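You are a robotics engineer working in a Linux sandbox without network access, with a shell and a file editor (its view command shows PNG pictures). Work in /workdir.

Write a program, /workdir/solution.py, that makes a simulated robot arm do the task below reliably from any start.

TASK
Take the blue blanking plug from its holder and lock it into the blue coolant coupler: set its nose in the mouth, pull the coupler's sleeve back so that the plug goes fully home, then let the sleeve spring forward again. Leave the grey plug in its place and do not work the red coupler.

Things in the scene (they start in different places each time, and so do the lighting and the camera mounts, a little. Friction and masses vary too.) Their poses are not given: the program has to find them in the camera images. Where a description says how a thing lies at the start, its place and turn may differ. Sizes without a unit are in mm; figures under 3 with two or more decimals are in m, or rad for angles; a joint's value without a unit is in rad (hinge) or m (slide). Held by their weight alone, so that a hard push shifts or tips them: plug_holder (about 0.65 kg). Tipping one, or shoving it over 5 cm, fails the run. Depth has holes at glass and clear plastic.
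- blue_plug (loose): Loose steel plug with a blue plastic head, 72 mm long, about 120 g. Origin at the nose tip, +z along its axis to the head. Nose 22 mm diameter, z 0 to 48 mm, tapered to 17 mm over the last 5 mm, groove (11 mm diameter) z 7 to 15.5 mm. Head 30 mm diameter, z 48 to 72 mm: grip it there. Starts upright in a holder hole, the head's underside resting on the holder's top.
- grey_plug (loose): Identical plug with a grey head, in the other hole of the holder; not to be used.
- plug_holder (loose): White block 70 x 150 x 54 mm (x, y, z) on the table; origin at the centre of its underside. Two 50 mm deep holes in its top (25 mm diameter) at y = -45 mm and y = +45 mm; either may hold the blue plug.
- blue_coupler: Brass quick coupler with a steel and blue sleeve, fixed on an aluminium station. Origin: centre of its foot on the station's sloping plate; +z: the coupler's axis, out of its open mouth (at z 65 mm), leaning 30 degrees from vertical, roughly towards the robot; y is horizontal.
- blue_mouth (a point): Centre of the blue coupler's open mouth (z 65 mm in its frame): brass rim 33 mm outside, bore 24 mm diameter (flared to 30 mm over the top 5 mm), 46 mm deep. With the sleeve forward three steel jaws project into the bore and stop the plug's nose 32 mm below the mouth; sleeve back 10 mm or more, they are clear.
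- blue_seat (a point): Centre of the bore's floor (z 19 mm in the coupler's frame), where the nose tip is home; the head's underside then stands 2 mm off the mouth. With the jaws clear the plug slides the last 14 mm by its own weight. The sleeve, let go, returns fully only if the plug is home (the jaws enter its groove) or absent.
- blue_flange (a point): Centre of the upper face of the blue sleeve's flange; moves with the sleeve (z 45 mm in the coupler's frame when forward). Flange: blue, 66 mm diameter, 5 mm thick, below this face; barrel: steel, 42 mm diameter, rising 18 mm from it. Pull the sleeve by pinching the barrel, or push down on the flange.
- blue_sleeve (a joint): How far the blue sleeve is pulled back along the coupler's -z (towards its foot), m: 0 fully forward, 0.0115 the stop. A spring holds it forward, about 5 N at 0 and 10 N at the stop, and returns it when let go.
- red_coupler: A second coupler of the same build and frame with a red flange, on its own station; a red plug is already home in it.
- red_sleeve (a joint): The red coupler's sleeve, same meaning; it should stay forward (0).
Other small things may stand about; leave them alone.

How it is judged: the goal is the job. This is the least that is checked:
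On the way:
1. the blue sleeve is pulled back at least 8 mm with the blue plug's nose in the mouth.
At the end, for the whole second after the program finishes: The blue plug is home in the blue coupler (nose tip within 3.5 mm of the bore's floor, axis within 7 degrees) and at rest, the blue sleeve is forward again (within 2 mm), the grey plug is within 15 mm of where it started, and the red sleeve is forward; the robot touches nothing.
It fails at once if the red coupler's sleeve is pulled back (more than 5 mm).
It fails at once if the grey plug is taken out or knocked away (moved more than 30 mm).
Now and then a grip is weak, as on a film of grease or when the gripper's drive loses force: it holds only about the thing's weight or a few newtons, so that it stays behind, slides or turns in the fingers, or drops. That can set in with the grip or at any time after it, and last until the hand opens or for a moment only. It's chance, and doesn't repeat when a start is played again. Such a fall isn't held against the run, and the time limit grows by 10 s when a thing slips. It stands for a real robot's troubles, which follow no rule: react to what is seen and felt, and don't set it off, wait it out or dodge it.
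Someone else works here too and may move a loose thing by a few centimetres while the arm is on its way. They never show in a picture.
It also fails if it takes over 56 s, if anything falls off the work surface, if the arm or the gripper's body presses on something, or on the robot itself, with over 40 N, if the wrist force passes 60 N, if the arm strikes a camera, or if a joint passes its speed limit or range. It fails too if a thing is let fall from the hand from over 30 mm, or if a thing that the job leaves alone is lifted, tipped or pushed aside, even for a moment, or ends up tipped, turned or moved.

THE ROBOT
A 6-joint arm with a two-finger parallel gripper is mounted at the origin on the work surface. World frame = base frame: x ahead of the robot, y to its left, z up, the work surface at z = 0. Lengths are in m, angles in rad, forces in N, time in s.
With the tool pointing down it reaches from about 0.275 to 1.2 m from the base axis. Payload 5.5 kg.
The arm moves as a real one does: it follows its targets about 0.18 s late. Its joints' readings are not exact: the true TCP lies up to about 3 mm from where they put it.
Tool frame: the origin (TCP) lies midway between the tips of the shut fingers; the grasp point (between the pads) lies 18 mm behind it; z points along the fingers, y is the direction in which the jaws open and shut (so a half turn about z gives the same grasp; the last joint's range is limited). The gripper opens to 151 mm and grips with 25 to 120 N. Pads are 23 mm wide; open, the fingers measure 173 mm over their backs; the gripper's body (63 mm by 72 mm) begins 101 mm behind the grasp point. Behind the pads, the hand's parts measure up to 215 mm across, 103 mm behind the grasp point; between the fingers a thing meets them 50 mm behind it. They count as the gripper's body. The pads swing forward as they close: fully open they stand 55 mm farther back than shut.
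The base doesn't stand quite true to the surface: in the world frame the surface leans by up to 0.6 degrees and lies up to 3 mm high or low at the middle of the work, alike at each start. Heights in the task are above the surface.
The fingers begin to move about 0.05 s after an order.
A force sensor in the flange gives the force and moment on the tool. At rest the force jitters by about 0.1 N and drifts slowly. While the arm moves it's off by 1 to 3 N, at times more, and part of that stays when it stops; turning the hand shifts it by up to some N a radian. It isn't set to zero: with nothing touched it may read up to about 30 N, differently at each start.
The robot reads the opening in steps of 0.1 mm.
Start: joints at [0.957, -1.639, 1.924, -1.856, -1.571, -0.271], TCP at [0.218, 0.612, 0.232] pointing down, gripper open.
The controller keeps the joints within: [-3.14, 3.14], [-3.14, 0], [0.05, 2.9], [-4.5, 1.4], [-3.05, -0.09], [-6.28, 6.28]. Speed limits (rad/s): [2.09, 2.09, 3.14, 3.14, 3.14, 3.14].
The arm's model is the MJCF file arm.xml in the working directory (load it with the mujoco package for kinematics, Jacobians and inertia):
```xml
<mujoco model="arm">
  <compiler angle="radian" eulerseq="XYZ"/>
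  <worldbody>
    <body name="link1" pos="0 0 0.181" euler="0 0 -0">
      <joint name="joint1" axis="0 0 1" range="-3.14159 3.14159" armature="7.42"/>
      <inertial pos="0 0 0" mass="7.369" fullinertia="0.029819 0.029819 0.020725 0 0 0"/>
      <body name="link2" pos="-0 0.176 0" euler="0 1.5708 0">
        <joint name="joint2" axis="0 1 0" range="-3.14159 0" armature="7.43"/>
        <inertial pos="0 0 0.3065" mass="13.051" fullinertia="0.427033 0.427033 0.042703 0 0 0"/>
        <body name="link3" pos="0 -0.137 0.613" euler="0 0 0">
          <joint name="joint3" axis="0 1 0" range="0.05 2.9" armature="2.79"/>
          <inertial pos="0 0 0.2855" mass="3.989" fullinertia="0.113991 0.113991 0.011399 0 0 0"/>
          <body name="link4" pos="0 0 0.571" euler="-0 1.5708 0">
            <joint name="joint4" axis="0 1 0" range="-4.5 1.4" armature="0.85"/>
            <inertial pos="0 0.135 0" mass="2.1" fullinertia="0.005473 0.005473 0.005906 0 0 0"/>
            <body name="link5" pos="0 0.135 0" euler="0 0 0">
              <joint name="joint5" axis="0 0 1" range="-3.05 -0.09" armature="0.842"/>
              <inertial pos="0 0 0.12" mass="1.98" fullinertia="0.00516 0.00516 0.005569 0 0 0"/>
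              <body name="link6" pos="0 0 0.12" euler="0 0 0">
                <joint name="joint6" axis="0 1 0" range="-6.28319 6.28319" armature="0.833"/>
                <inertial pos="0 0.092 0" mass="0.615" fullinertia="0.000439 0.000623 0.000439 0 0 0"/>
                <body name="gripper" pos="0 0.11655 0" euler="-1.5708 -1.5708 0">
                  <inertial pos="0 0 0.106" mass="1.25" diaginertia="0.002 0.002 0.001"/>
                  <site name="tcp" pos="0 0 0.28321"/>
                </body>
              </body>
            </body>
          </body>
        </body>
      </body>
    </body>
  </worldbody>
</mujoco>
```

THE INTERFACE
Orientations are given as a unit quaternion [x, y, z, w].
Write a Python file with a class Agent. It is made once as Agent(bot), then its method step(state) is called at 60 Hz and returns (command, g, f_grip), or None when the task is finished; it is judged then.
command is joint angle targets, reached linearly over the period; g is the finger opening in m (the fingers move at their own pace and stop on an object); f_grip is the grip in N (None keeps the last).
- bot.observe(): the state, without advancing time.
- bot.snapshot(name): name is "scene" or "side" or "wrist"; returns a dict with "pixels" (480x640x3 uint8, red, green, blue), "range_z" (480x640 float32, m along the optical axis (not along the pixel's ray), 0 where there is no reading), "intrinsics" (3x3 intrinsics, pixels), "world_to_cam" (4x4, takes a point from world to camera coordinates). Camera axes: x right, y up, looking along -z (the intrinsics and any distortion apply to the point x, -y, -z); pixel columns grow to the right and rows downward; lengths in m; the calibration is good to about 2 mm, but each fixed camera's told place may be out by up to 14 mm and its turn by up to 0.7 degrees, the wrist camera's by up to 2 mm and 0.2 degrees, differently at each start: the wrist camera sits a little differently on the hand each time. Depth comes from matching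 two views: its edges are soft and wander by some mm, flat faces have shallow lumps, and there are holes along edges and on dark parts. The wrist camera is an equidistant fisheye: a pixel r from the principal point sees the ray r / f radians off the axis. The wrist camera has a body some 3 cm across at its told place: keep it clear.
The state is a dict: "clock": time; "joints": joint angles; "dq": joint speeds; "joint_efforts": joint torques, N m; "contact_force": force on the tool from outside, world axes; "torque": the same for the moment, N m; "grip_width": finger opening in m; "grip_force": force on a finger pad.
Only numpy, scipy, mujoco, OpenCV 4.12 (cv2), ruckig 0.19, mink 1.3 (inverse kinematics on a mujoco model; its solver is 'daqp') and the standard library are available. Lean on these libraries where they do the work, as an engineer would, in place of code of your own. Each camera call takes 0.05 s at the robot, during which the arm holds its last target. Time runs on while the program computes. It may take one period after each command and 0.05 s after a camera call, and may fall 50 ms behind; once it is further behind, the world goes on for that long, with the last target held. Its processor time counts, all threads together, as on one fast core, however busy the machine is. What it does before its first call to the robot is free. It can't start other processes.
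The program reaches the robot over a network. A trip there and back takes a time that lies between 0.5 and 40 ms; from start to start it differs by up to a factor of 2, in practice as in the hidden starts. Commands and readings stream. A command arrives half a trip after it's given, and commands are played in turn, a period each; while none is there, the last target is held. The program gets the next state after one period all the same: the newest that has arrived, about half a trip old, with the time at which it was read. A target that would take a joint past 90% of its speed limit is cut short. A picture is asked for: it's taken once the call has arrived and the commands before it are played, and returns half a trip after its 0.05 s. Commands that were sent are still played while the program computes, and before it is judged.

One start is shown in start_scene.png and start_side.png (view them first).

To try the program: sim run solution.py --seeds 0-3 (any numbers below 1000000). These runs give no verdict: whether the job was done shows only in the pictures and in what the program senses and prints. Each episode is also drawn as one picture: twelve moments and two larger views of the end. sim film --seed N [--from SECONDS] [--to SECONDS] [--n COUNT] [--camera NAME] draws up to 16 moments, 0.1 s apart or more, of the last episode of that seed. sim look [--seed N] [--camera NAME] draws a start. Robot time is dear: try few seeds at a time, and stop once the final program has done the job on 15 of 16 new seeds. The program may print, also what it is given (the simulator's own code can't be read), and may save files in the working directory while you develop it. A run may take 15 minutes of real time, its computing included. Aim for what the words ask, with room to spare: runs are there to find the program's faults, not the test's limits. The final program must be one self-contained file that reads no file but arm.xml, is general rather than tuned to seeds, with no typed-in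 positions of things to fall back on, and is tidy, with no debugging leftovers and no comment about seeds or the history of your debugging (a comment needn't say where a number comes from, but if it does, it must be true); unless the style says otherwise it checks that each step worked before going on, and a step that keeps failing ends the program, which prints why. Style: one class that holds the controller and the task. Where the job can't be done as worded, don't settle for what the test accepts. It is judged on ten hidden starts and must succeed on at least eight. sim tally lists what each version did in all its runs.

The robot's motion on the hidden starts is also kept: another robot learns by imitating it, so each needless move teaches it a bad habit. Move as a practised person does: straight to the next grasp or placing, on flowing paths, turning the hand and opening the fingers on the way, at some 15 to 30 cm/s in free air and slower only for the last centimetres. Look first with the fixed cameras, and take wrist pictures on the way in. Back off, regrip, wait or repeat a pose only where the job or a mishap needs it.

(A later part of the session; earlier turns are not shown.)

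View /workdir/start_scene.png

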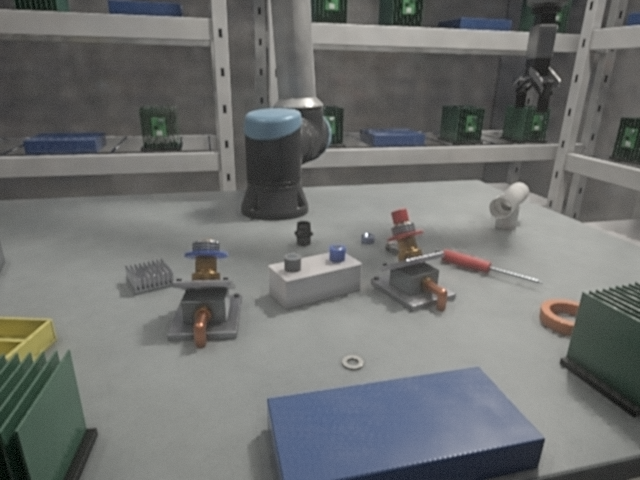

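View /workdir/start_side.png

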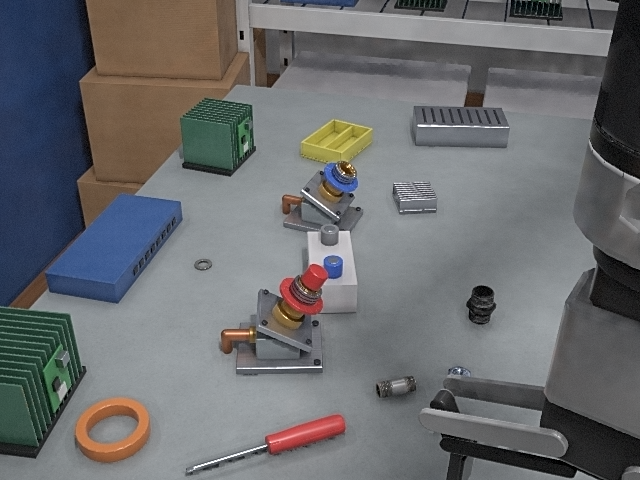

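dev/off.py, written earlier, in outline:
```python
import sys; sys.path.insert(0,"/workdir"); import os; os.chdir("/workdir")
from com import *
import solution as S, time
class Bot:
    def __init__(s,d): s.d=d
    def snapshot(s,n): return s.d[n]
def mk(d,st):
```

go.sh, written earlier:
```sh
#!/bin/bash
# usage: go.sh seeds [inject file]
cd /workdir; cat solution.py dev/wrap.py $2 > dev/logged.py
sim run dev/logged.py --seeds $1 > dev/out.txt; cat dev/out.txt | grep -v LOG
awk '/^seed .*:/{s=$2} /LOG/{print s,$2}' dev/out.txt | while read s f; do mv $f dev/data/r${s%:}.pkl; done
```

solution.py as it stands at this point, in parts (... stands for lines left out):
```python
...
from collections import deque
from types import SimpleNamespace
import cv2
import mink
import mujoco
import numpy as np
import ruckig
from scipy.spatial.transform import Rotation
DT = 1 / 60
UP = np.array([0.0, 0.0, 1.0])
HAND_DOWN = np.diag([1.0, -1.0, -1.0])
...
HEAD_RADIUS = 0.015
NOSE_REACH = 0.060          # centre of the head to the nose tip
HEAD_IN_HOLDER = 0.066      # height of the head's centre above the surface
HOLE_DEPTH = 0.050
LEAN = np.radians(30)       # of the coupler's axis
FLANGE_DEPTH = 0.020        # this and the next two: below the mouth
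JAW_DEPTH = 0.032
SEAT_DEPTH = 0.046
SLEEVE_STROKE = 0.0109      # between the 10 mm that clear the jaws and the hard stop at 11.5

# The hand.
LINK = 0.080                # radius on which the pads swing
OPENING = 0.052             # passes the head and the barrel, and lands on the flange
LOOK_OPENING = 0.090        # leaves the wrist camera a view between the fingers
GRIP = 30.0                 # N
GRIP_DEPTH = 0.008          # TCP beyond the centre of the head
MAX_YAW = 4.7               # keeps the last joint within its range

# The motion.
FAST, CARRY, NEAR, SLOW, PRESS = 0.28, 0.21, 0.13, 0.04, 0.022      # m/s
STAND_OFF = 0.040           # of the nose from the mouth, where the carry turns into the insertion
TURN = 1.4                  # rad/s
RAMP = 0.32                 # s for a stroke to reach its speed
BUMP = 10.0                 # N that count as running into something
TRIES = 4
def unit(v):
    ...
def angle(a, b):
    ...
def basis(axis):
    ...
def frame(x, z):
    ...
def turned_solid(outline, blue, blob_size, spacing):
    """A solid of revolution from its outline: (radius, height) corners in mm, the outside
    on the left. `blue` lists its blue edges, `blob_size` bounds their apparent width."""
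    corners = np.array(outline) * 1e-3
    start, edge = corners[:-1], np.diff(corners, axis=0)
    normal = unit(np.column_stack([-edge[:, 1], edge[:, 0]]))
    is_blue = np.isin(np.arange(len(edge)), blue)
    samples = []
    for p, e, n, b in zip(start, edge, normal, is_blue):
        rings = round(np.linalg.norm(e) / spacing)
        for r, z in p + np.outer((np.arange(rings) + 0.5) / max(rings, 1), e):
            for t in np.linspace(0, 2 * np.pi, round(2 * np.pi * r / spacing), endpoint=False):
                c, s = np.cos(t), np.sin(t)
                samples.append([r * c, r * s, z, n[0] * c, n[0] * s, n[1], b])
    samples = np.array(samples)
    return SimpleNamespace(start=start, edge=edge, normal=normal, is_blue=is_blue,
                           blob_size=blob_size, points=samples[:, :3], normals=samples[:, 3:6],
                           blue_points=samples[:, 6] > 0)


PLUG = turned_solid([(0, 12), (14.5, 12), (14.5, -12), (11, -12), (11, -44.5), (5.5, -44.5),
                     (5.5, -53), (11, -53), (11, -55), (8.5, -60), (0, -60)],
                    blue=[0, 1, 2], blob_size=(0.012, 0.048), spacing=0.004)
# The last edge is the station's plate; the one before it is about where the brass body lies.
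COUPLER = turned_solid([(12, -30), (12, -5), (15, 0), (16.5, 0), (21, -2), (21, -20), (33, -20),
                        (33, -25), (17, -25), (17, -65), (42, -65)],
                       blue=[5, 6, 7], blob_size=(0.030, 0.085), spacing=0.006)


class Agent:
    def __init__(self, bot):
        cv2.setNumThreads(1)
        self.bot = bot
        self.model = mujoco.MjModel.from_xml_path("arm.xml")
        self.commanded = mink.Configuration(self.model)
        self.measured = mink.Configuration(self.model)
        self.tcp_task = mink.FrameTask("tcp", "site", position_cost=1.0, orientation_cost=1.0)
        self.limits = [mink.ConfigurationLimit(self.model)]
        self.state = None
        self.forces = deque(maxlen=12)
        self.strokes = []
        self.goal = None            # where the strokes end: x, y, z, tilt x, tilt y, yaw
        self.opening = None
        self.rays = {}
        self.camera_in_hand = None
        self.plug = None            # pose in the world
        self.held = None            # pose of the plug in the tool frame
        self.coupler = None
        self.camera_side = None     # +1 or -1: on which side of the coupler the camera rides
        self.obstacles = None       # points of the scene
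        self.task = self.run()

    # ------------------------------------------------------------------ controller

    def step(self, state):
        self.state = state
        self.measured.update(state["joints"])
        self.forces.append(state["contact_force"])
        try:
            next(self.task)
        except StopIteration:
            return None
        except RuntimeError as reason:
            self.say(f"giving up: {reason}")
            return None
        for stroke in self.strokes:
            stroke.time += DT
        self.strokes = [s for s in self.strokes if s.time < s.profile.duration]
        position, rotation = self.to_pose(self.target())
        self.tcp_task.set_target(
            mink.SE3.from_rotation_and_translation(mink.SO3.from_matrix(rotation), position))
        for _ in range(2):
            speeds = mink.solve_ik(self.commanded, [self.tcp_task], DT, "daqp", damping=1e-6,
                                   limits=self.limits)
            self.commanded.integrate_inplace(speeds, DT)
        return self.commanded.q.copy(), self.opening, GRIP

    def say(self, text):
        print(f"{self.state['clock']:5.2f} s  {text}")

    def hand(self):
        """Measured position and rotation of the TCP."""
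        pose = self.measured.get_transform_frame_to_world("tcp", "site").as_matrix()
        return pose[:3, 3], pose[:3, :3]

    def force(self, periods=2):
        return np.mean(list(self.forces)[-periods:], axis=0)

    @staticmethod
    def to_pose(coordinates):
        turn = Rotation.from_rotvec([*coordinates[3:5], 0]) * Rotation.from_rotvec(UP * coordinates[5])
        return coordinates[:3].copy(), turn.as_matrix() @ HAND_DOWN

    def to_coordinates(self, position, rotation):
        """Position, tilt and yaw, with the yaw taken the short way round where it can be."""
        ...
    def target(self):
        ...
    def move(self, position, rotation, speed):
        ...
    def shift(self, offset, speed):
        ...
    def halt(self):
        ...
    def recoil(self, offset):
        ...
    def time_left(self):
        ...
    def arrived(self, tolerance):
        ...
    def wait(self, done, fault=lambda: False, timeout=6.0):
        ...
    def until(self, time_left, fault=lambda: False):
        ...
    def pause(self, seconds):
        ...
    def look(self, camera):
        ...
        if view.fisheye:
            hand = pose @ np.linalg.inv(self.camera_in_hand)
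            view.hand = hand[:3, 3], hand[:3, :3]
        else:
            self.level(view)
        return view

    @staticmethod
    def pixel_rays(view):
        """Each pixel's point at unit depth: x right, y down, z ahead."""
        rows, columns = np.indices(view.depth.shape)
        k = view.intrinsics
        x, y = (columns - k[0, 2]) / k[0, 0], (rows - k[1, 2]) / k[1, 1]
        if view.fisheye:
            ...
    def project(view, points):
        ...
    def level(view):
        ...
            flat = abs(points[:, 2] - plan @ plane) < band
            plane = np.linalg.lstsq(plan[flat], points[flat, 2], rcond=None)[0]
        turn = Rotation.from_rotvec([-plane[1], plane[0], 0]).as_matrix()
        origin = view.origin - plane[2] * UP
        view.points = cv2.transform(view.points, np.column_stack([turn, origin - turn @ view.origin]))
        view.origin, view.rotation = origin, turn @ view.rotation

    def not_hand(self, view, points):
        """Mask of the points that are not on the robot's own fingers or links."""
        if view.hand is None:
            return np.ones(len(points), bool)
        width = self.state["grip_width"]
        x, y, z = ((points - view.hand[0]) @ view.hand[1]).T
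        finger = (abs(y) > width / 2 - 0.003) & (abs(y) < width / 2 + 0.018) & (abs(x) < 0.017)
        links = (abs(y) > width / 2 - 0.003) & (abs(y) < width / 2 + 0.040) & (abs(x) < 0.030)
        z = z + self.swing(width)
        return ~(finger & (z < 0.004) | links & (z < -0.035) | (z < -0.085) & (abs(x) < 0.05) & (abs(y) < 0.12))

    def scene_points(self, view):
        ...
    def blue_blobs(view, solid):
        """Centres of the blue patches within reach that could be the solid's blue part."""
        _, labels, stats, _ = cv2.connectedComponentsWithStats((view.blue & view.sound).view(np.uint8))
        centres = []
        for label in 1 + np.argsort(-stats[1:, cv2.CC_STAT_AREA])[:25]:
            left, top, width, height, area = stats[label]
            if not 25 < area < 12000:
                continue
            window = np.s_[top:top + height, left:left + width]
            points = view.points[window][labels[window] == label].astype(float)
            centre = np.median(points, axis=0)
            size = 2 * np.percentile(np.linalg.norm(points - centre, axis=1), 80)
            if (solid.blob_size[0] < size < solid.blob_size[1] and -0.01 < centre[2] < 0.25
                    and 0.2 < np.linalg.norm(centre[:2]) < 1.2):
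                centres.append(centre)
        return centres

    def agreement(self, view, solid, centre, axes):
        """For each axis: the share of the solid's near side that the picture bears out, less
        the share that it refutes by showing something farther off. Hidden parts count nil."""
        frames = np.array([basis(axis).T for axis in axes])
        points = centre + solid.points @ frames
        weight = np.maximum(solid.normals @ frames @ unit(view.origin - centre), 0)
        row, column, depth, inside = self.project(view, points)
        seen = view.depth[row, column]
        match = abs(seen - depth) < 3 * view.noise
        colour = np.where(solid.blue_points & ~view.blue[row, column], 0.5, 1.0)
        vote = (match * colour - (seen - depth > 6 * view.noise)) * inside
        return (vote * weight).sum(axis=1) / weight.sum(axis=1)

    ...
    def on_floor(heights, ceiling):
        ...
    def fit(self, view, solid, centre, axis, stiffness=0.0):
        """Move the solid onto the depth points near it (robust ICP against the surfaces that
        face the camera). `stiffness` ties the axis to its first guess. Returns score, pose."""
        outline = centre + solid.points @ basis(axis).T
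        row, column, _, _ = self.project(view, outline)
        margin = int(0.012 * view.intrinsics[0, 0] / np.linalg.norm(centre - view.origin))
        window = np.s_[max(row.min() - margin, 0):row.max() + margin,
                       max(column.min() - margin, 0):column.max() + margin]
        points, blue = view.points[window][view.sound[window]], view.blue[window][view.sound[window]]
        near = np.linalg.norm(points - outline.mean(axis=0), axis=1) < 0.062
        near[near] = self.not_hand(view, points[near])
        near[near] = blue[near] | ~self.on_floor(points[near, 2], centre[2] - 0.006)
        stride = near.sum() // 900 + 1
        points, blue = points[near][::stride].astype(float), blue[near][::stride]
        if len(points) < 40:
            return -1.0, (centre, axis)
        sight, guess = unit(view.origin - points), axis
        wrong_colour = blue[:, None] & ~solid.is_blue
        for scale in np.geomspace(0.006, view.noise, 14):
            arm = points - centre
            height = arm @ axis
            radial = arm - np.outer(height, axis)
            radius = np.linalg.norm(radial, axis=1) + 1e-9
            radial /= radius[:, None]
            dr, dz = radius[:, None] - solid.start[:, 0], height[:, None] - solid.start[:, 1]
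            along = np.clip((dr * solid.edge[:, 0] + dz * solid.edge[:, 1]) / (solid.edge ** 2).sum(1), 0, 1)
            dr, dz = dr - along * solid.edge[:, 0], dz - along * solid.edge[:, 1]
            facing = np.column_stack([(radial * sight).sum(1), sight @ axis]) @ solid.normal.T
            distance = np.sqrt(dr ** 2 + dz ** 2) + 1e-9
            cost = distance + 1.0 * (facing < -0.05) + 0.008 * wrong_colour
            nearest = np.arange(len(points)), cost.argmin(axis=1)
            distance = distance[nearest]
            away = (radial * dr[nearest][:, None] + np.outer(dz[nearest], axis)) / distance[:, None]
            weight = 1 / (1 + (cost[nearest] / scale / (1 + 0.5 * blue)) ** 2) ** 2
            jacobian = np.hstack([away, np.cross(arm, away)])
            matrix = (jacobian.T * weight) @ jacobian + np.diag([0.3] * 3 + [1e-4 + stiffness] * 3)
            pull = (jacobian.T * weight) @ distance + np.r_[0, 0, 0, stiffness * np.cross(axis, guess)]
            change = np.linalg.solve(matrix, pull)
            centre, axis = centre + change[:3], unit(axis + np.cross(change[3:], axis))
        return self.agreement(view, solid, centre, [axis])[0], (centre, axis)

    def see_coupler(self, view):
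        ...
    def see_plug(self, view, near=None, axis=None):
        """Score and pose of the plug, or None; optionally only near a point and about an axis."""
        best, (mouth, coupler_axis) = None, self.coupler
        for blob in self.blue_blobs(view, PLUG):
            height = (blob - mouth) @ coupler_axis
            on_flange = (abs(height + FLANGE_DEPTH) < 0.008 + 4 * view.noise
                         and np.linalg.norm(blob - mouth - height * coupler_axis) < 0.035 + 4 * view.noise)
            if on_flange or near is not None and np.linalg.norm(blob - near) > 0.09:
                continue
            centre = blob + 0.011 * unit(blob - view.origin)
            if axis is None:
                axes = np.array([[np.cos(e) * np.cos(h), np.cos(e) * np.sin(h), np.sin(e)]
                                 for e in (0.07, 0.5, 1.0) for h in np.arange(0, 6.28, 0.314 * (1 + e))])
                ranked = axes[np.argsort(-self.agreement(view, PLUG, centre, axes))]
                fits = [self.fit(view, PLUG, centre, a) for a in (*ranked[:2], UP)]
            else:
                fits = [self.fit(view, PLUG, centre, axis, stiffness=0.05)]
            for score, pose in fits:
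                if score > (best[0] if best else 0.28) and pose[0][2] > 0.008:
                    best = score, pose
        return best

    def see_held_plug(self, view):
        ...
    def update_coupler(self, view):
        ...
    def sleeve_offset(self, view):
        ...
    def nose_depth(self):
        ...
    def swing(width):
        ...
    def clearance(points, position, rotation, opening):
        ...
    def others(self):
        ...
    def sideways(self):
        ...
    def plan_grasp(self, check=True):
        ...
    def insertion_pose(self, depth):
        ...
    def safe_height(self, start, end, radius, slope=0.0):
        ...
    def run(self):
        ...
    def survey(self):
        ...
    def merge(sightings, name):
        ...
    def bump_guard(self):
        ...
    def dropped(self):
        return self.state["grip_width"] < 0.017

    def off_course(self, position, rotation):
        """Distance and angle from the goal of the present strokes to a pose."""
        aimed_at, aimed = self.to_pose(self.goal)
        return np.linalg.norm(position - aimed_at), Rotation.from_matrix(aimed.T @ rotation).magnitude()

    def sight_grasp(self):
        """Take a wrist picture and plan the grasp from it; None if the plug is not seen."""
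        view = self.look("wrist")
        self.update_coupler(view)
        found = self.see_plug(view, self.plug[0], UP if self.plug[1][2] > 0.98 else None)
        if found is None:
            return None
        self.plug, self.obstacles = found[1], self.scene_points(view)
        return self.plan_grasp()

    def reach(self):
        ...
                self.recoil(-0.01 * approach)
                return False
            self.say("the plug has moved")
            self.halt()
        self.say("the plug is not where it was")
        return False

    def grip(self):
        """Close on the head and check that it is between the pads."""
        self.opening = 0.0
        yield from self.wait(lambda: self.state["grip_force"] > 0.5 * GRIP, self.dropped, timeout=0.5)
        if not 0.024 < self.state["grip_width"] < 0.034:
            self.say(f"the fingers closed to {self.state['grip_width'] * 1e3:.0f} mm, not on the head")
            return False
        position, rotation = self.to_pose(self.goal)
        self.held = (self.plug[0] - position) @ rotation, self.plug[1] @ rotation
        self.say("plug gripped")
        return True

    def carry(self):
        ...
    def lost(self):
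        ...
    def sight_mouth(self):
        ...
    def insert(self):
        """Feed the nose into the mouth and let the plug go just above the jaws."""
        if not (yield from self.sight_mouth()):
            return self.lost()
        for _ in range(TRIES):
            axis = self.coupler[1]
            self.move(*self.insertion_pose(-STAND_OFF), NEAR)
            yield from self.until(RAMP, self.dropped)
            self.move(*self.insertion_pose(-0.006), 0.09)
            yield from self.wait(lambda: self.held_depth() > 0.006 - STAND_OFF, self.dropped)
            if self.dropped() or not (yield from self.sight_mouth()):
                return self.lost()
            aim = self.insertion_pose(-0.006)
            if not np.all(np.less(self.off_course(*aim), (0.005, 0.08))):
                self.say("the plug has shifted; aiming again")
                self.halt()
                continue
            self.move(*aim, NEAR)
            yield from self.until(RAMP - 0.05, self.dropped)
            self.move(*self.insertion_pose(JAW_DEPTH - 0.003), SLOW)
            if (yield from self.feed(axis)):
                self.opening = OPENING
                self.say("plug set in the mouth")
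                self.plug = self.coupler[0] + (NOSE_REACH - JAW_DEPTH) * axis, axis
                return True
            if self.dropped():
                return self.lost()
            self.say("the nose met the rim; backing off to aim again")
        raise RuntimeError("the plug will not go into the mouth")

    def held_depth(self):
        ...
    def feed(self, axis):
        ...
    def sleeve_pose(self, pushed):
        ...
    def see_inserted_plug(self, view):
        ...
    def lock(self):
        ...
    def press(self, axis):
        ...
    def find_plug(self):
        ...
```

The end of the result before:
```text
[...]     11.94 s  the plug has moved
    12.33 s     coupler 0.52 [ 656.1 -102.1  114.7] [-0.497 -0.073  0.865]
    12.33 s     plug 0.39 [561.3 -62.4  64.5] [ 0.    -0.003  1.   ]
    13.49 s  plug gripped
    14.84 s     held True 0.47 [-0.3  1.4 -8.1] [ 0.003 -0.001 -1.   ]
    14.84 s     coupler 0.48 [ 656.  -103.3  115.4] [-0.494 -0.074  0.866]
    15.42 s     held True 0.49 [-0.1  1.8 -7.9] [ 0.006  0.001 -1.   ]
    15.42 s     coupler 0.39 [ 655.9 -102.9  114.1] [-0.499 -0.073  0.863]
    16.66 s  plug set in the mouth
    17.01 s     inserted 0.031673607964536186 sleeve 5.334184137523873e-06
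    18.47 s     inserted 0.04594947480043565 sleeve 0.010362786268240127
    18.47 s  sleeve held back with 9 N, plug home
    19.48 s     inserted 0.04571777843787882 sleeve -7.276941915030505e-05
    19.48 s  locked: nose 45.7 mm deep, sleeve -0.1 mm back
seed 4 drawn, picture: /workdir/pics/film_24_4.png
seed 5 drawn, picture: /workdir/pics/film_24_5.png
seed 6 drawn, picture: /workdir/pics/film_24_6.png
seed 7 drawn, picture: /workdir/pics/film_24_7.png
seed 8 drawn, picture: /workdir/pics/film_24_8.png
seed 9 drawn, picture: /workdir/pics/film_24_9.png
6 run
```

```bash
cd /workdir/dev; cat > o3.py <<'E'
from off import *
def replay(i):
    log,pics,cp=pickle.load(open(f"dev/data/r{i}.pkl","rb"))
    a=mk({p[1]:p[2] for p in pics[:3]},pics[0][3]); a.survey(); return a,log,pics
if __name__=="__main__":
  for i in map(int,sys.argv[1:]):
    a,log,pics=replay(i)
    for tag,n,p,st,e in pics[3:8]:
        a.bot.d={"wrist":p}; a.state=st; a.plug=e["plug"]; t=time.process_time(); g=a.sight_grasp()
        if g is None: continue
        P=a.others(); L=(P-g[0])@g[1]; near=L[(abs(L[:,0])<.025)&(abs(L[:,1])<.06)&(L[:,2]<0)]
        print(tag,"%.3f"%(time.process_time()-t),g[0]-a.plug[0],g[1][:,0],g[2],a.clearance(P,*g),len(near),st["grip_width"]); print(near[:6]*1e3)
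E
OMP_NUM_THREADS=1 python o3.py 4 6
```

```text
 0.00 s  plug at [0.496 0.042 0.066], mouth at [0.585 0.259 0.116]
2.41 0.033 [ 0.     0.    -0.008] [0.2482 0.9687 0.    ] 0.052 0.0041957825621687424 0 0.089964
[]
3.10 0.032 [-0.0005 -0.0019 -0.0035] [ 0.2149  0.8389 -0.5   ] 0.052 0.0035904085858511625 92 0.05202
[[ 24.4961 -31.4215  -3.3773]
 [ 24.8224 -29.2292  -2.4393]
 [ 24.3481 -26.9614  -4.0202]
 [ 24.2967 -24.7414  -4.2757]
 [ 24.3765 -22.5293  -4.1228]
 [ 24.1993 -20.315   -4.78  ]]
3.59 0.022 [ 0.     0.    -0.001] [0.2482 0.9687 0.    ] 0.052 0.0057400088053298215 0 0.05202
[]
3.98 0.018 [ 0.     0.    -0.008] [0.2482 0.9687 0.    ] 0.052 0.004282016336521135 0 0.05202
[]
4.21 0.037 [-0.0014 -0.0014 -0.0035] [ 0.6056  0.6191 -0.5   ] 0.052 0.0036202574564749104 82 0.05202
[[ 17.9724 -40.9698  -0.2768]
 [ 18.6768 -39.2757  -1.8096]
 [ 19.8101 -37.2808  -1.3175]
 [ 20.7862 -35.3965  -1.5839]
 [ 21.9504 -33.3675  -1.0216]
 [ 22.8167 -31.5652  -1.8146]]
 0.00 s  plug at [0.552 0.083 0.065], mouth at [0.554 0.223 0.117]
2.39 0.030 [ 0.     0.    -0.008] [0.0714 0.9974 0.    ] 0.052 0.0038096987672779 1 0.089964
[[ 2.2204 27.995  -1.3968]]
3.08 0.046 [-0.0002 -0.002  -0.0035] [ 0.0737  0.8629 -0.5   ] 0.052 0.0034899548903027313 86 0.05202
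[[ 24.7964 -34.9224  -4.2851]
 [ 24.8337 -32.7042  -4.3018]
 [ 24.7277 -30.4734  -4.7726]
 [ 24.9503 -26.0569  -4.3578]
 [ 24.7696 -21.6302  -5.2238]
 [ 22.6217 -39.3242  -3.5397]]
3.58 0.035 [ 0.     0.    -0.004] [0.1087 0.9941 0.    ] 0.052 0.004072323111569454 0 0.05202
[]
3.98 0.035 [ 0.     0.    -0.008] [0.0976 0.9952 0.    ] 0.052 0.00429399057803336 0 0.05202
[]
```

```bash
cd /workdir/dev; cat > o4.py <<'E'
from o3 import *
ims=[]
for i in (4,6,9):
    a,log,pics=replay(i)
    for tag,n,p,st,e in pics[3:7]:
        a.bot.d={"wrist":p}; a.state=st; a.plug=e["plug"]; g=a.sight_grasp(); v=a.look("wrist"); P=a.others()
        k=(np.linalg.norm(P[:,:2]-a.plug[0][:2],axis=1)<.06)&(P[:,2]>a.plug[0][2]-.0105)
        r,c,_,_=a.project(v,P[k]); im=cv2.resize(p["pixels"][140:300,260:420,::-1],None,fx=3,fy=3)
        for y,x,z in zip(r,c,P[k][:,2]-a.plug[0][2]+.012): cv2.putText(im,"%d"%(z*1e3),(int(x-260)*3,int(y-140)*3),0,.35,(0,0,255))
        ims.append(im)
cv2.imwrite("dev/d.png",np.vstack([np.hstack(ims[i:i+4]) for i in range(0,12,4)]))
E
OMP_NUM_THREADS=1 python o4.py
```

View /workdir/dev/d.png

```text
 0.00 s  plug at [0.496 0.042 0.066], mouth at [0.585 0.259 0.116]
 0.00 s  plug at [0.552 0.083 0.065], mouth at [0.554 0.223 0.117]
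 0.00 s  plug at [ 0.561 -0.057  0.066], mouth at [ 0.655 -0.098  0.117]
```

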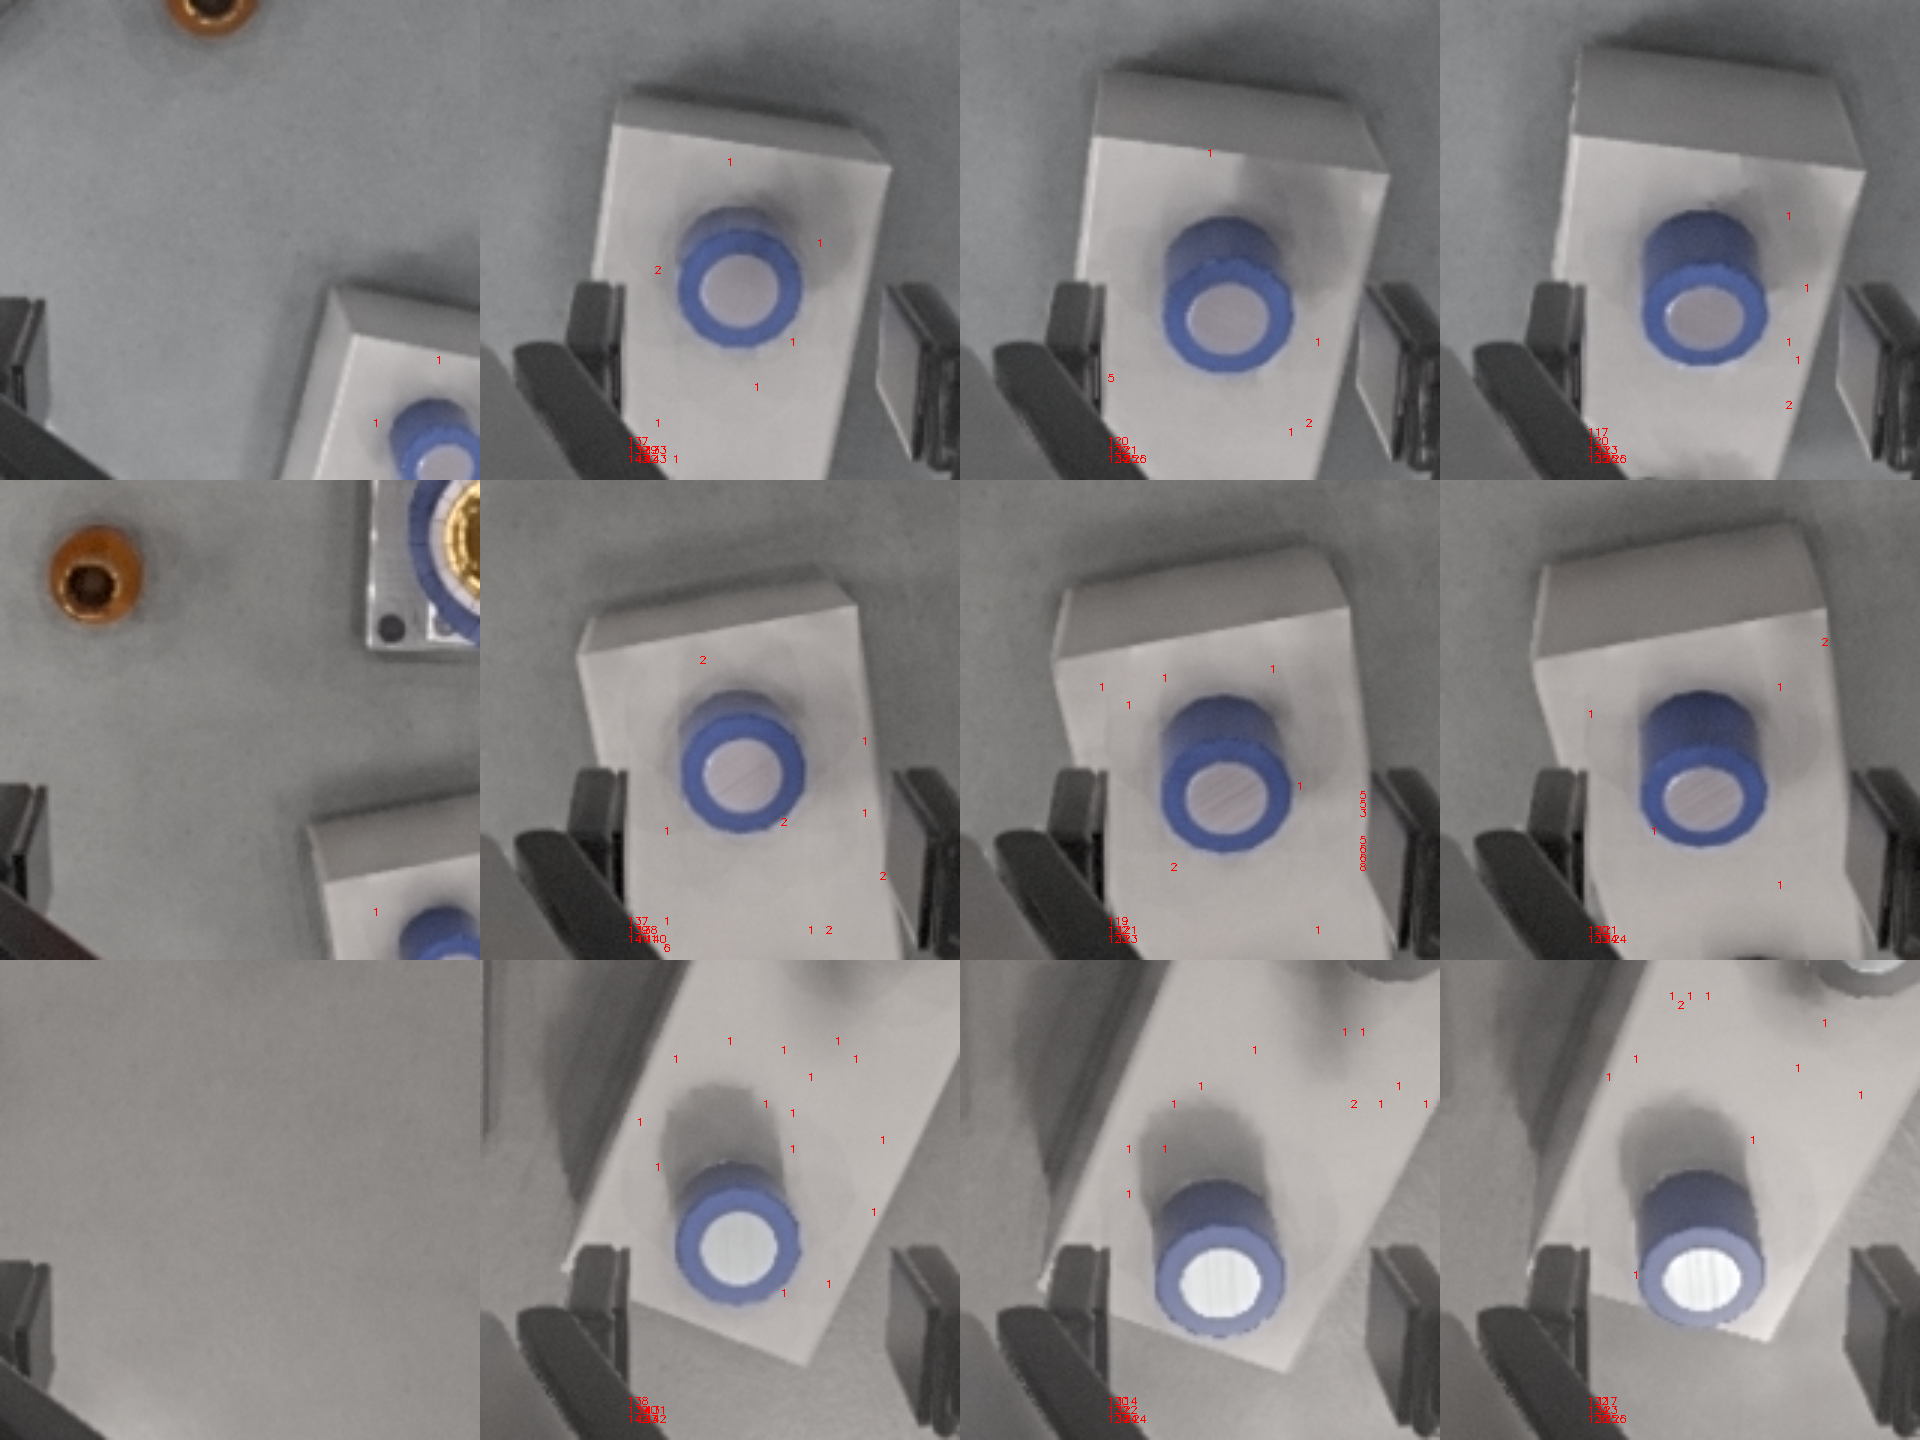

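```bash
cd /workdir; python - <<'E'
s=open("solution.py").read()
a=s.index("    def not_hand"); b=s.index("    @staticmethod\n    def blue_blobs")
s=s[:a]+'''    def on_hand(self, view, points):
        """Mask of the points that lie on the robot's own fingers, links or gripper body."""
        if view.hand is None:
            return np.zeros(points.shape[:-1], bool)
        width = self.state["grip_width"]
        local = (points - view.hand[0]) @ view.hand[1]
        x, y = abs(local[..., 0]), abs(local[..., 1]) - width / 2
        back = -local[..., 2] - self.swing(width)
        finger = (back > -0.004) & (x < 0.017) & (y > -0.003) & (y < 0.018)
        links = (back > 0.035) & (x < 0.030) & (y > 0.015 - 0.5 * back) & (y < 0.040)
        return finger | links | (back > 0.085) & (x < 0.050) & (y < 0.040)

    def scene_points(self, view):
        """Thinned-out points of the work surface and of whatever stands on it."""
        points = view.points[::3, ::3]
        hand = cv2.dilate(self.on_hand(view, points).view(np.uint8), np.ones((5, 5), np.uint8))
        return points[view.sound[::3, ::3] & (hand == 0) & (points[..., 2] > -0.02) & (points[..., 2] < 0.2)]

'''+s[b:]
s=s.replace("near[near] = self.not_hand(view, points[near])","near[near] = ~self.on_hand(view, points[near])")
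s=s.replace("""-0.01 < centre[2] < 0.25
                    and 0.2 < np.linalg.norm(centre[:2]) < 1.2):""","""-0.01 < centre[2] < 0.25
                    and REACH[0] < np.linalg.norm(centre[:2]) < REACH[1]):""")
s=s.replace("MAX_YAW = 4.7 ","REACH = 0.275, 1.2          # from the base axis\nMAX_YAW = 4.7 ")
s=s.replace("""        colour = np.where(solid.blue_points & ~view.blue[row, column], 0.5, 1.0)
""","""        colour = np.where(solid.blue_points == view.blue[row, column], 1.0, 0.5)
""")
s=s.replace("""            if on_flange or near is not None and np.linalg.norm(blob - near) > 0.09:
                continue
""","""            astray = blob[2] > mouth[2] + 0.05 if near is None else np.linalg.norm(blob - near) > 0.09
            if on_flange or astray:
                continue
""")
a=s.index("    def sight_grasp"); b=s.index("    def grip(self")
s=s[:a]+'''    def sight_plug(self):
        """Update the plug, the coupler and the obstacles from a wrist picture."""
        view = self.look("wrist")
        self.update_coupler(view)
        found = self.see_plug(view, self.plug[0], UP if self.plug[1][2] > 0.98 else None)
        if found:
            self.plug, self.obstacles = found[1], self.scene_points(view)
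        return bool(found)

    def reach(self):
        """Bring the open fingers round the plug's head, looking twice on the way in."""
        position, rotation, _ = self.plan_grasp(check=False)
        here = self.goal[:3].copy()
        if np.linalg.norm((position - here)[:2]) > 0.03:
            self.opening = LOOK_OPENING
            height = max(self.safe_height(here, position, 0.075) + 0.015, position[2] + 0.1)
            if here[2] < height - 0.01:
                self.shift((height - here[2]) * UP, FAST)
                yield from self.until(RAMP)
            self.move(position + rotation[:, 2] * (height - position[2]) / rotation[2, 2], rotation, FAST)
            yield from self.until(RAMP + 0.05)
        seen = self.sight_plug()
        if not seen:
            yield from self.until(0.1)
            seen = self.sight_plug()
        for _ in range(TRIES):
            if not seen:
                break
            centre, axis = self.plug
            position, rotation, self.opening = self.plan_grasp()
            approach = rotation[:, 2]
            self.move(position - 0.045 * approach, rotation, CARRY)
            yield from self.until(RAMP - 0.05)
            self.move(position, rotation, 0.08)
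            yield from self.wait(lambda: (position - self.hand()[0]) @ approach < 0.052)
            seen = self.sight_plug()
            if seen and np.linalg.norm(self.plug[0] - centre) < 0.006 and angle(self.plug[1], axis) < 0.2:
                self.shift(self.plug[0] - centre, NEAR)
                if (yield from self.wait(lambda: self.arrived(0.005), self.bump_guard())):
                    return True
                self.say("the fingers ran into something")
                self.recoil(-0.01 * approach)
                return False
            self.say("the plug has moved")
            self.halt()
        self.say("the plug is not where it was")
        return False

'''+s[b:]
s=s.replace("""            if not np.all(np.less(self.off_course(*aim), (0.005, 0.08))):
""","""            distance, turn = self.off_course(*aim)
            if distance > 0.005 or turn > 0.08:
""")
open("solution.py","w").write(s)
E
sed -i 's/g=a.sight_grasp()/g=a.sight_plug() and a.plan_grasp() or None/' dev/o3.py; cd dev; OMP_NUM_THREADS=1 python o3.py 4 5 6 7 8 9 | grep -v '^ *\['; cd ..; dev/go.sh 10-15
```

```text
 0.00 s  plug at [0.496 0.042 0.066], mouth at [0.585 0.259 0.116]
2.41 0.035 [ 0.     0.    -0.008] [0.2482 0.9687 0.    ] 0.052 0.004296696951063777 0 0.089964
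3.10 0.019 [ 0.     0.    -0.008] [0.2482 0.9687 0.    ] 0.052 0.0043653281959553005 0 0.05202
3.59 0.018 [ 0.     0.    -0.008] [0.2482 0.9687 0.    ] 0.052 0.004322478177038902 0 0.05202
3.98 0.020 [ 0.     0.    -0.008] [0.2482 0.9687 0.    ] 0.052 0.004282016336521135 0 0.05202
4.21 0.018 [ 0.     0.    -0.008] [0.2482 0.9687 0.    ] 0.052 0.004464793816738482 0 0.05202
 0.00 s  plug at [ 0.451 -0.078  0.066], mouth at [ 0.556 -0.047  0.115]
2.74 0.035 [ 0.     0.    -0.008] [0.1107 0.9939 0.    ] 0.052 0.004576706566188643 0 0.089964
3.43 0.031 [ 0.     0.    -0.008] [0.1301 0.9915 0.    ] 0.052 0.004186576999321031 0 0.05202
3.92 0.025 [ 0.     0.    -0.008] [0.1221 0.9925 0.    ] 0.052 0.0043958839344879755 0 0.05202
4.33 0.027 [ 0.     0.    -0.008] [0.1192 0.9929 0.    ] 0.052 0.004776461663315875 0 0.05202
 0.00 s  plug at [0.552 0.083 0.065], mouth at [0.554 0.223 0.117]
2.39 0.031 [ 0.     0.    -0.008] [0.0714 0.9974 0.    ] 0.052 0.0043447249599429996 0 0.089964
3.08 0.034 [ 0.     0.    -0.008] [0.0844 0.9964 0.    ] 0.052 0.004271695655440958 0 0.05202
3.58 0.036 [ 0.     0.    -0.008] [0.1088 0.9941 0.    ] 0.052 0.004229628127770382 0 0.05202
3.98 0.037 [ 0.     0.    -0.008] [0.0976 0.9952 0.    ] 0.052 0.00429399057803336 0 0.05202
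 0.00 s  plug at [0.503 0.001 0.066], mouth at [ 0.565 -0.085  0.115]
2.56 0.020 [ 0.     0.    -0.008] [-0.1299 -0.9915  0.    ] 0.052 0.0041791535421946465 0 0.089964
3.26 0.029 [ 0.     0.    -0.008] [-0.1652 -0.9863  0.    ] 0.052 0.004343505064305439 0 0.05202
3.75 0.037 [ 0.     0.    -0.008] [-0.1694 -0.9856  0.    ] 0.052 0.0044894560557263005 0 0.05202
4.14 0.029 [ 0.     0.    -0.008] [-0.1801 -0.9836  0.    ] 0.052 0.004661472966554258 0 0.05202
 0.00 s  plug at [ 0.511 -0.169  0.064], mouth at [0.537 0.064 0.116]
3.13 0.034 [ 0.     0.    -0.008] [-0.172   0.9851  0.    ] 0.052 0.0043715475733231614 0 0.089964
3.82 0.018 [ 0.     0.    -0.008] [-0.172   0.9851  0.    ] 0.052 0.004294946754667425 0 0.05202
4.32 0.020 [ 0.     0.    -0.008] [-0.172   0.9851  0.    ] 0.052 0.004457279530300248 0 0.05202
4.72 0.019 [ 0.     0.    -0.008] [-0.172   0.9851  0.    ] 0.052 0.0043473828049154 0 0.05202
 0.00 s  plug at [ 0.561 -0.057  0.066], mouth at [ 0.655 -0.098  0.117]
2.84 0.029 [ 0.     0.    -0.008] [ 0.2103 -0.9776  0.    ] 0.052 0.004172126259771014 0 0.089964
3.52 0.026 [ 0.     0.    -0.008] [ 0.1521 -0.9884  0.    ] 0.052 0.004055430650744476 0 0.05202
4.03 0.027 [ 0.     0.    -0.008] [ 0.1483 -0.9889  0.    ] 0.052 0.004209902301469606 0 0.05202
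4.42 0.027 [ 0.     0.    -0.008] [ 0.1511 -0.9885  0.    ] 0.052 0.004256225993850634 0 0.05202
4.66 0.027 [ 0.     0.    -0.008] [ 0.1506 -0.9886  0.    ] 0.052 0.003949863298193362 1 0.05202
seed 10: ran (11.26 s)
  peaks (forces smoothed over 0.04 s; joint_speed as a share of its limit): {'wrist_N': 11.32, 'joint_speed': 0.33}
  printed:
     0.00 s     coupler 0.53 [672.6 108.1 114.2] [-0.505  0.031  0.863]
     0.00 s     coupler None
     0.00 s  plug at [0.424 0.074 0.065], mouth at [0.673 0.108 0.114]
     2.22 s     coupler 0.47 [673.8  96.6 115.3] [-0.483  0.105  0.869]
     2.22 s     plug 0.51 [424.8  63.8  64.5] [ 0.001 -0.001  1.   ]
     2.92 s     coupler None
     2.92 s     plug 0.55 [424.2  63.9  63.8] [ 0.001 -0.     1.   ]
     3.80 s  plug gripped
     5.20 s     held True 0.56 [ 0.3 -0.5 -7.2] [ 0.009  0.005 -1.   ]
     5.20 s     coupler 0.46 [672.9  96.8 114.6] [-0.492  0.102  0.864]
     5.78 s     held True 0.58 [ 0.3 -0.5 -7.3] [ 0.014 -0.003 -1.   ]
     5.78 s     coupler 0.39 [673.8  97.1 115. ] [-0.492  0.1    0.865]
     7.05 s  plug set in the mouth
     7.42 s     inserted 0.03157667284990438 sleeve 1.0593436508471443e-05
     8.88 s     inserted 0.04566176591520915 sleeve 0.010261848832047706
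     8.88 s  sleeve held back with 9 N, plug home
     9.88 s     inserted 0.04564218916239539 sleeve -9.559969203610033e-05
     9.88 s  locked: nose 45.6 mm deep, sleeve -0.1 mm back
seed 11: ran (10.65 s)
  peaks (forces smoothed over 0.04 s; joint_speed as a share of its limit): {'wrist_N': 16.33, 'joint_speed': 0.41}
  printed:
     0.00 s     coupler 0.55 [622.8 104.1 116.3] [-0.46   0.076  0.885]
     0.00 s     coupler 0.38 [601.7  99.3 120.2] [-0.463  0.128  0.877]
     0.00 s  plug at [0.469 0.117 0.065], mouth at [0.612 0.102 0.118]
     2.14 s     coupler 0.47 [612.7 103.6 116.5] [-0.488  0.139  0.862]
     2.14 s     plug 0.49 [470.2 120.3  65.5] [0.002 0.001 1.   ]
     2.83 s     coupler 0.48 [612.7 103.8 115.7] [-0.483  0.139  0.865]
     2.83 s     plug 0.54 [468.9 120.3  64.7] [-0.003 -0.002  1.   ]
     3.71 s  plug gripped
     4.64 s     held True 0.54 [ 0.3  1.5 -7.2] [ 0.01  -0.008 -1.   ]
     4.64 s     coupler 0.44 [613.  103.  116.3] [-0.487  0.135  0.863]
     5.21 s     held True 0.53 [ 0.4  1.3 -7.1] [ 0.016 -0.011 -1.   ]
     5.21 s     coupler 0.40 [612.1 103.4 116.3] [-0.487  0.139  0.862]
     6.47 s  plug set in the mouth
     6.84 s     inserted 0.031760434314563143 sleeve -1.615010034550224e-05
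     8.30 s     inserted 0.04578611645459232 sleeve 0.010028978277214325
     8.30 s  sleeve held back with 9 N, plug home
     9.29 s     inserted 0.045727359278172154 sleeve -0.00023383810675852226
     9.29 s  locked: nose 45.7 mm deep, sleeve -0.2 mm back
seed 12: ran (11.26 s)
  peaks (forces smoothed over 0.04 s; joint_speed as a share of its limit): {'wrist_N': 10.27, 'joint_speed': 0.34}
  printed:
     0.00 s     coupler 0.59 [635.1 -96.6 116. ] [-0.48   0.045  0.876]
     0.00 s     coupler 0.49 [ 623.8 -102.8  118.4] [-0.487  0.1    0.868]
     0.00 s  plug at [0.576 0.012 0.065], mouth at [ 0.629 -0.1    0.117]
     2.65 s     coupler None
     2.65 s     plug 0.54 [5.77e+02 1.00e-01 6.69e+01] [ 0.002 -0.001  1.   ]
     3.34 s     coupler 0.48 [ 629.5 -111.1  116.8] [-0.499  0.096  0.861]
     3.34 s     plug 0.55 [575.9   1.   66.4] [-0.003  0.     1.   ]
     4.22 s  plug gripped
     5.16 s     held True 0.56 [-0.3  0.6 -7.1] [ 0.007 -0.004 -1.   ]
     5.16 s     coupler 0.48 [ 629.1 -111.   116.5] [-0.499  0.101  0.861]
     5.71 s     held True 0.54 [-0.3  0.7 -7.1] [ 0.    -0.008 -1.   ]
     5.71 s     coupler 0.40 [ 628.4 -111.   115.8] [-0.494  0.108  0.863]
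     7.01 s  plug set in the mouth
     7.38 s     inserted 0.03171387918817156 sleeve 4.8417647985778134e-05
     8.88 s     inserted 0.04591091035496948 sleeve 0.010563990027807921
     8.88 s  sleeve held back with 9 N, plug home
     9.88 s     inserted 0.04573937765001443 sleeve -6.291497204340829e-05
     9.88 s  locked: nose 45.7 mm deep, sleeve -0.1 mm back
seed 13: ran (14.27 s)
  peaks (forces smoothed over 0.04 s; joint_speed as a share of its limit): {'wrist_N': 12.66, 'joint_speed': 0.46}
  printed:
     0.00 s     coupler 0.56 [680.6 -87.9 115.4] [-0.502  0.009  0.865]
     0.00 s     coupler None
     0.00 s  plug at [ 0.567 -0.055  0.066], mouth at [ 0.681 -0.088  0.115]
     2.83 s     coupler None
     2.83 s     plug 0.34 [570.2 -60.7  66.9] [-0.002  0.     1.   ]
     3.52 s     coupler 0.47 [680.1 -89.  116.3] [-0.493  0.08   0.866]
     3.52 s     plug 0.50 [569.5 -57.7  66.2] [0.001 0.002 1.   ]
     4.41 s  plug gripped
     4.88 s  the plug slipped out of the fingers
     5.42 s     plug 0.47 [567.1 -57.5  66.1] [-0.001  0.019  1.   ]
     5.58 s     plug 0.50 [566.8 -57.9  66.3] [0.008 0.003 1.   ]
     5.58 s  plug found at [ 0.567 -0.058  0.066], axis [0.01 0.   1.  ]
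     5.58 s     coupler 0.48 [679.5 -88.8 116.3] [-0.497  0.075  0.865]
     5.58 s     plug 0.49 [567.  -57.8  66.3] [-0.002  0.004  1.   ]
     6.38 s     coupler 0.47 [679.9 -88.6 116.1] [-0.494  0.08   0.866]
     6.38 s     plug 0.48 [566.9 -57.5  66.1] [-0.002  0.003  1.   ]
     7.25 s  plug gripped
     8.17 s     held True 0.50 [-1.   2.2 -6.9] [-0.003  0.004 -1.   ]
     8.17 s     coupler 0.48 [679.6 -88.7 116.2] [-0.494  0.084  0.866]
     8.73 s     held True 0.50 [-0.9  1.9 -6.9] [ 0.006 -0.014 -1.   ]
     8.73 s     coupler 0.39 [679.2 -88.9 115.1] [-0.497  0.08   0.864]
    10.02 s  plug set in the mouth
    10.38 s     inserted 0.03177100515849398 sleeve 8.83645583453184e-05
    11.88 s     inserted 0.04608548731790737 sleeve 0.01054580345257038
    11.88 s  sleeve held back with 8 N, plug home
    12.90 s     inserted 0.04585139533640185 sleeve -2.7460848508562008e-05
    12.90 s  locked: nose 45.9 mm deep, sleeve -0.0 mm back
seed 14: ran (11.4 s)
  peaks (forces smoothed over 0.04 s; joint_speed as a share of its limit): {'wrist_N': 13.07, 'joint_speed': 0.33}
  printed:
     0.00 s     coupler 0.52 [678.6 -24.7 115.4] [-0.5   -0.095  0.861]
     0.00 s     coupler None
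     0.00 s  plug at [0.43  0.06  0.065], mouth at [ 0.679 -0.025  0.115]
     2.27 s     coupler None
     2.27 s     plug 0.48 [432.   56.1  67.1] [-0.002 -0.001  1.   ]
     2.95 s     coupler 0.46 [673.4 -32.3 117.6] [-0.49  -0.107  0.865]
     2.95 s     plug 0.57 [431.   57.   66.2] [-0.003  0.001  1.   ]
     3.83 s  plug gripped
     5.30 s     held True 0.55 [-0.2  1.5 -6.9] [-0.006 -0.006 -1.   ]
     5.30 s     coupler 0.46 [672.6 -33.5 116.2] [-0.49  -0.107  0.865]
     5.88 s     held True 0.52 [-0.3  1.6 -6.9] [-0.01  -0.009 -1.   ]
     5.88 s     coupler 0.40 [673.2 -33.  115.6] [-0.495 -0.098  0.863]
     7.15 s  plug set in the mouth
     7.52 s     inserted 0.03211513809805934 sleeve 0.0002503155924543886
     9.02 s     inserted 0.046462666625343416 sleeve 0.010835409735834939
     9.02 s  sleeve held back with 8 N, plug home
    10.03 s     inserted 0.04603196569247739 sleeve 0.00010899598622555323
    10.03 s  locked: nose 46.0 mm deep, sleeve 0.1 mm back
seed 15: ran (11.44 s)
  peaks (forces smoothed over 0.04 s; joint_speed as a share of its limit): {'wrist_N': 9.2, 'joint_speed': 0.28}
  printed:
     0.00 s     coupler 0.62 [609.5 267.9 116.3] [-0.469  0.052  0.881]
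     0.00 s     coupler 0.48 [608.3 261.5 113.8] [-0.56   0.168  0.811]
     0.00 s  plug at [0.598 0.134 0.065], mouth at [0.609 0.265 0.115]
     2.33 s     coupler 0.46 [613.8 262.7 117.8] [-0.492  0.132  0.86 ]
     2.33 s     plug None
     2.66 s     coupler 0.48 [613.8 262.7 117.3] [-0.49   0.143  0.86 ]
     2.66 s     plug 0.49 [604.8 133.2  67.8] [0.    0.001 1.   ]
     3.34 s     coupler 0.48 [613.7 263.3 116.8] [-0.487  0.145  0.861]
     3.34 s     plug 0.54 [604.9 134.   67.4] [-0.002 -0.     1.   ]
     4.21 s  plug gripped
     5.38 s     held True 0.57 [ 0.  -0.8 -7. ] [ 0.008 -0.006 -1.   ]
     5.38 s     coupler 0.48 [613.5 262.9 117.5] [-0.492  0.145  0.859]
     5.53 s     held True 0.54 [-0.  -0.9 -7.1] [ 0.011  0.004 -1.   ]
     5.53 s     coupler 0.45 [613.5 262.8 117.9] [-0.489  0.135  0.862]
     7.20 s  plug set in the mouth
     7.57 s     inserted 0.03171454486620588 sleeve -0.00012363771650178781
     9.07 s     inserted 0.04593848493994583 sleeve 0.010141956151333897
     9.07 s  sleeve held back with 8 N, plug home
    10.08 s     inserted 0.04561447454235893 sleeve -0.0002736440395532981
    10.08 s  locked: nose 45.6 mm deep, sleeve -0.3 mm back
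seed 10 drawn, picture: /workdir/pics/film_30_10.png
seed 11 drawn, picture: /workdir/pics/film_30_11.png
seed 12 drawn, picture: /workdir/pics/film_30_12.png
seed 13 drawn, picture: /workdir/pics/film_30_13.png
seed 14 drawn, picture: /workdir/pics/film_30_14.png
seed 15 drawn, picture: /workdir/pics/film_30_15.png
6 run
```

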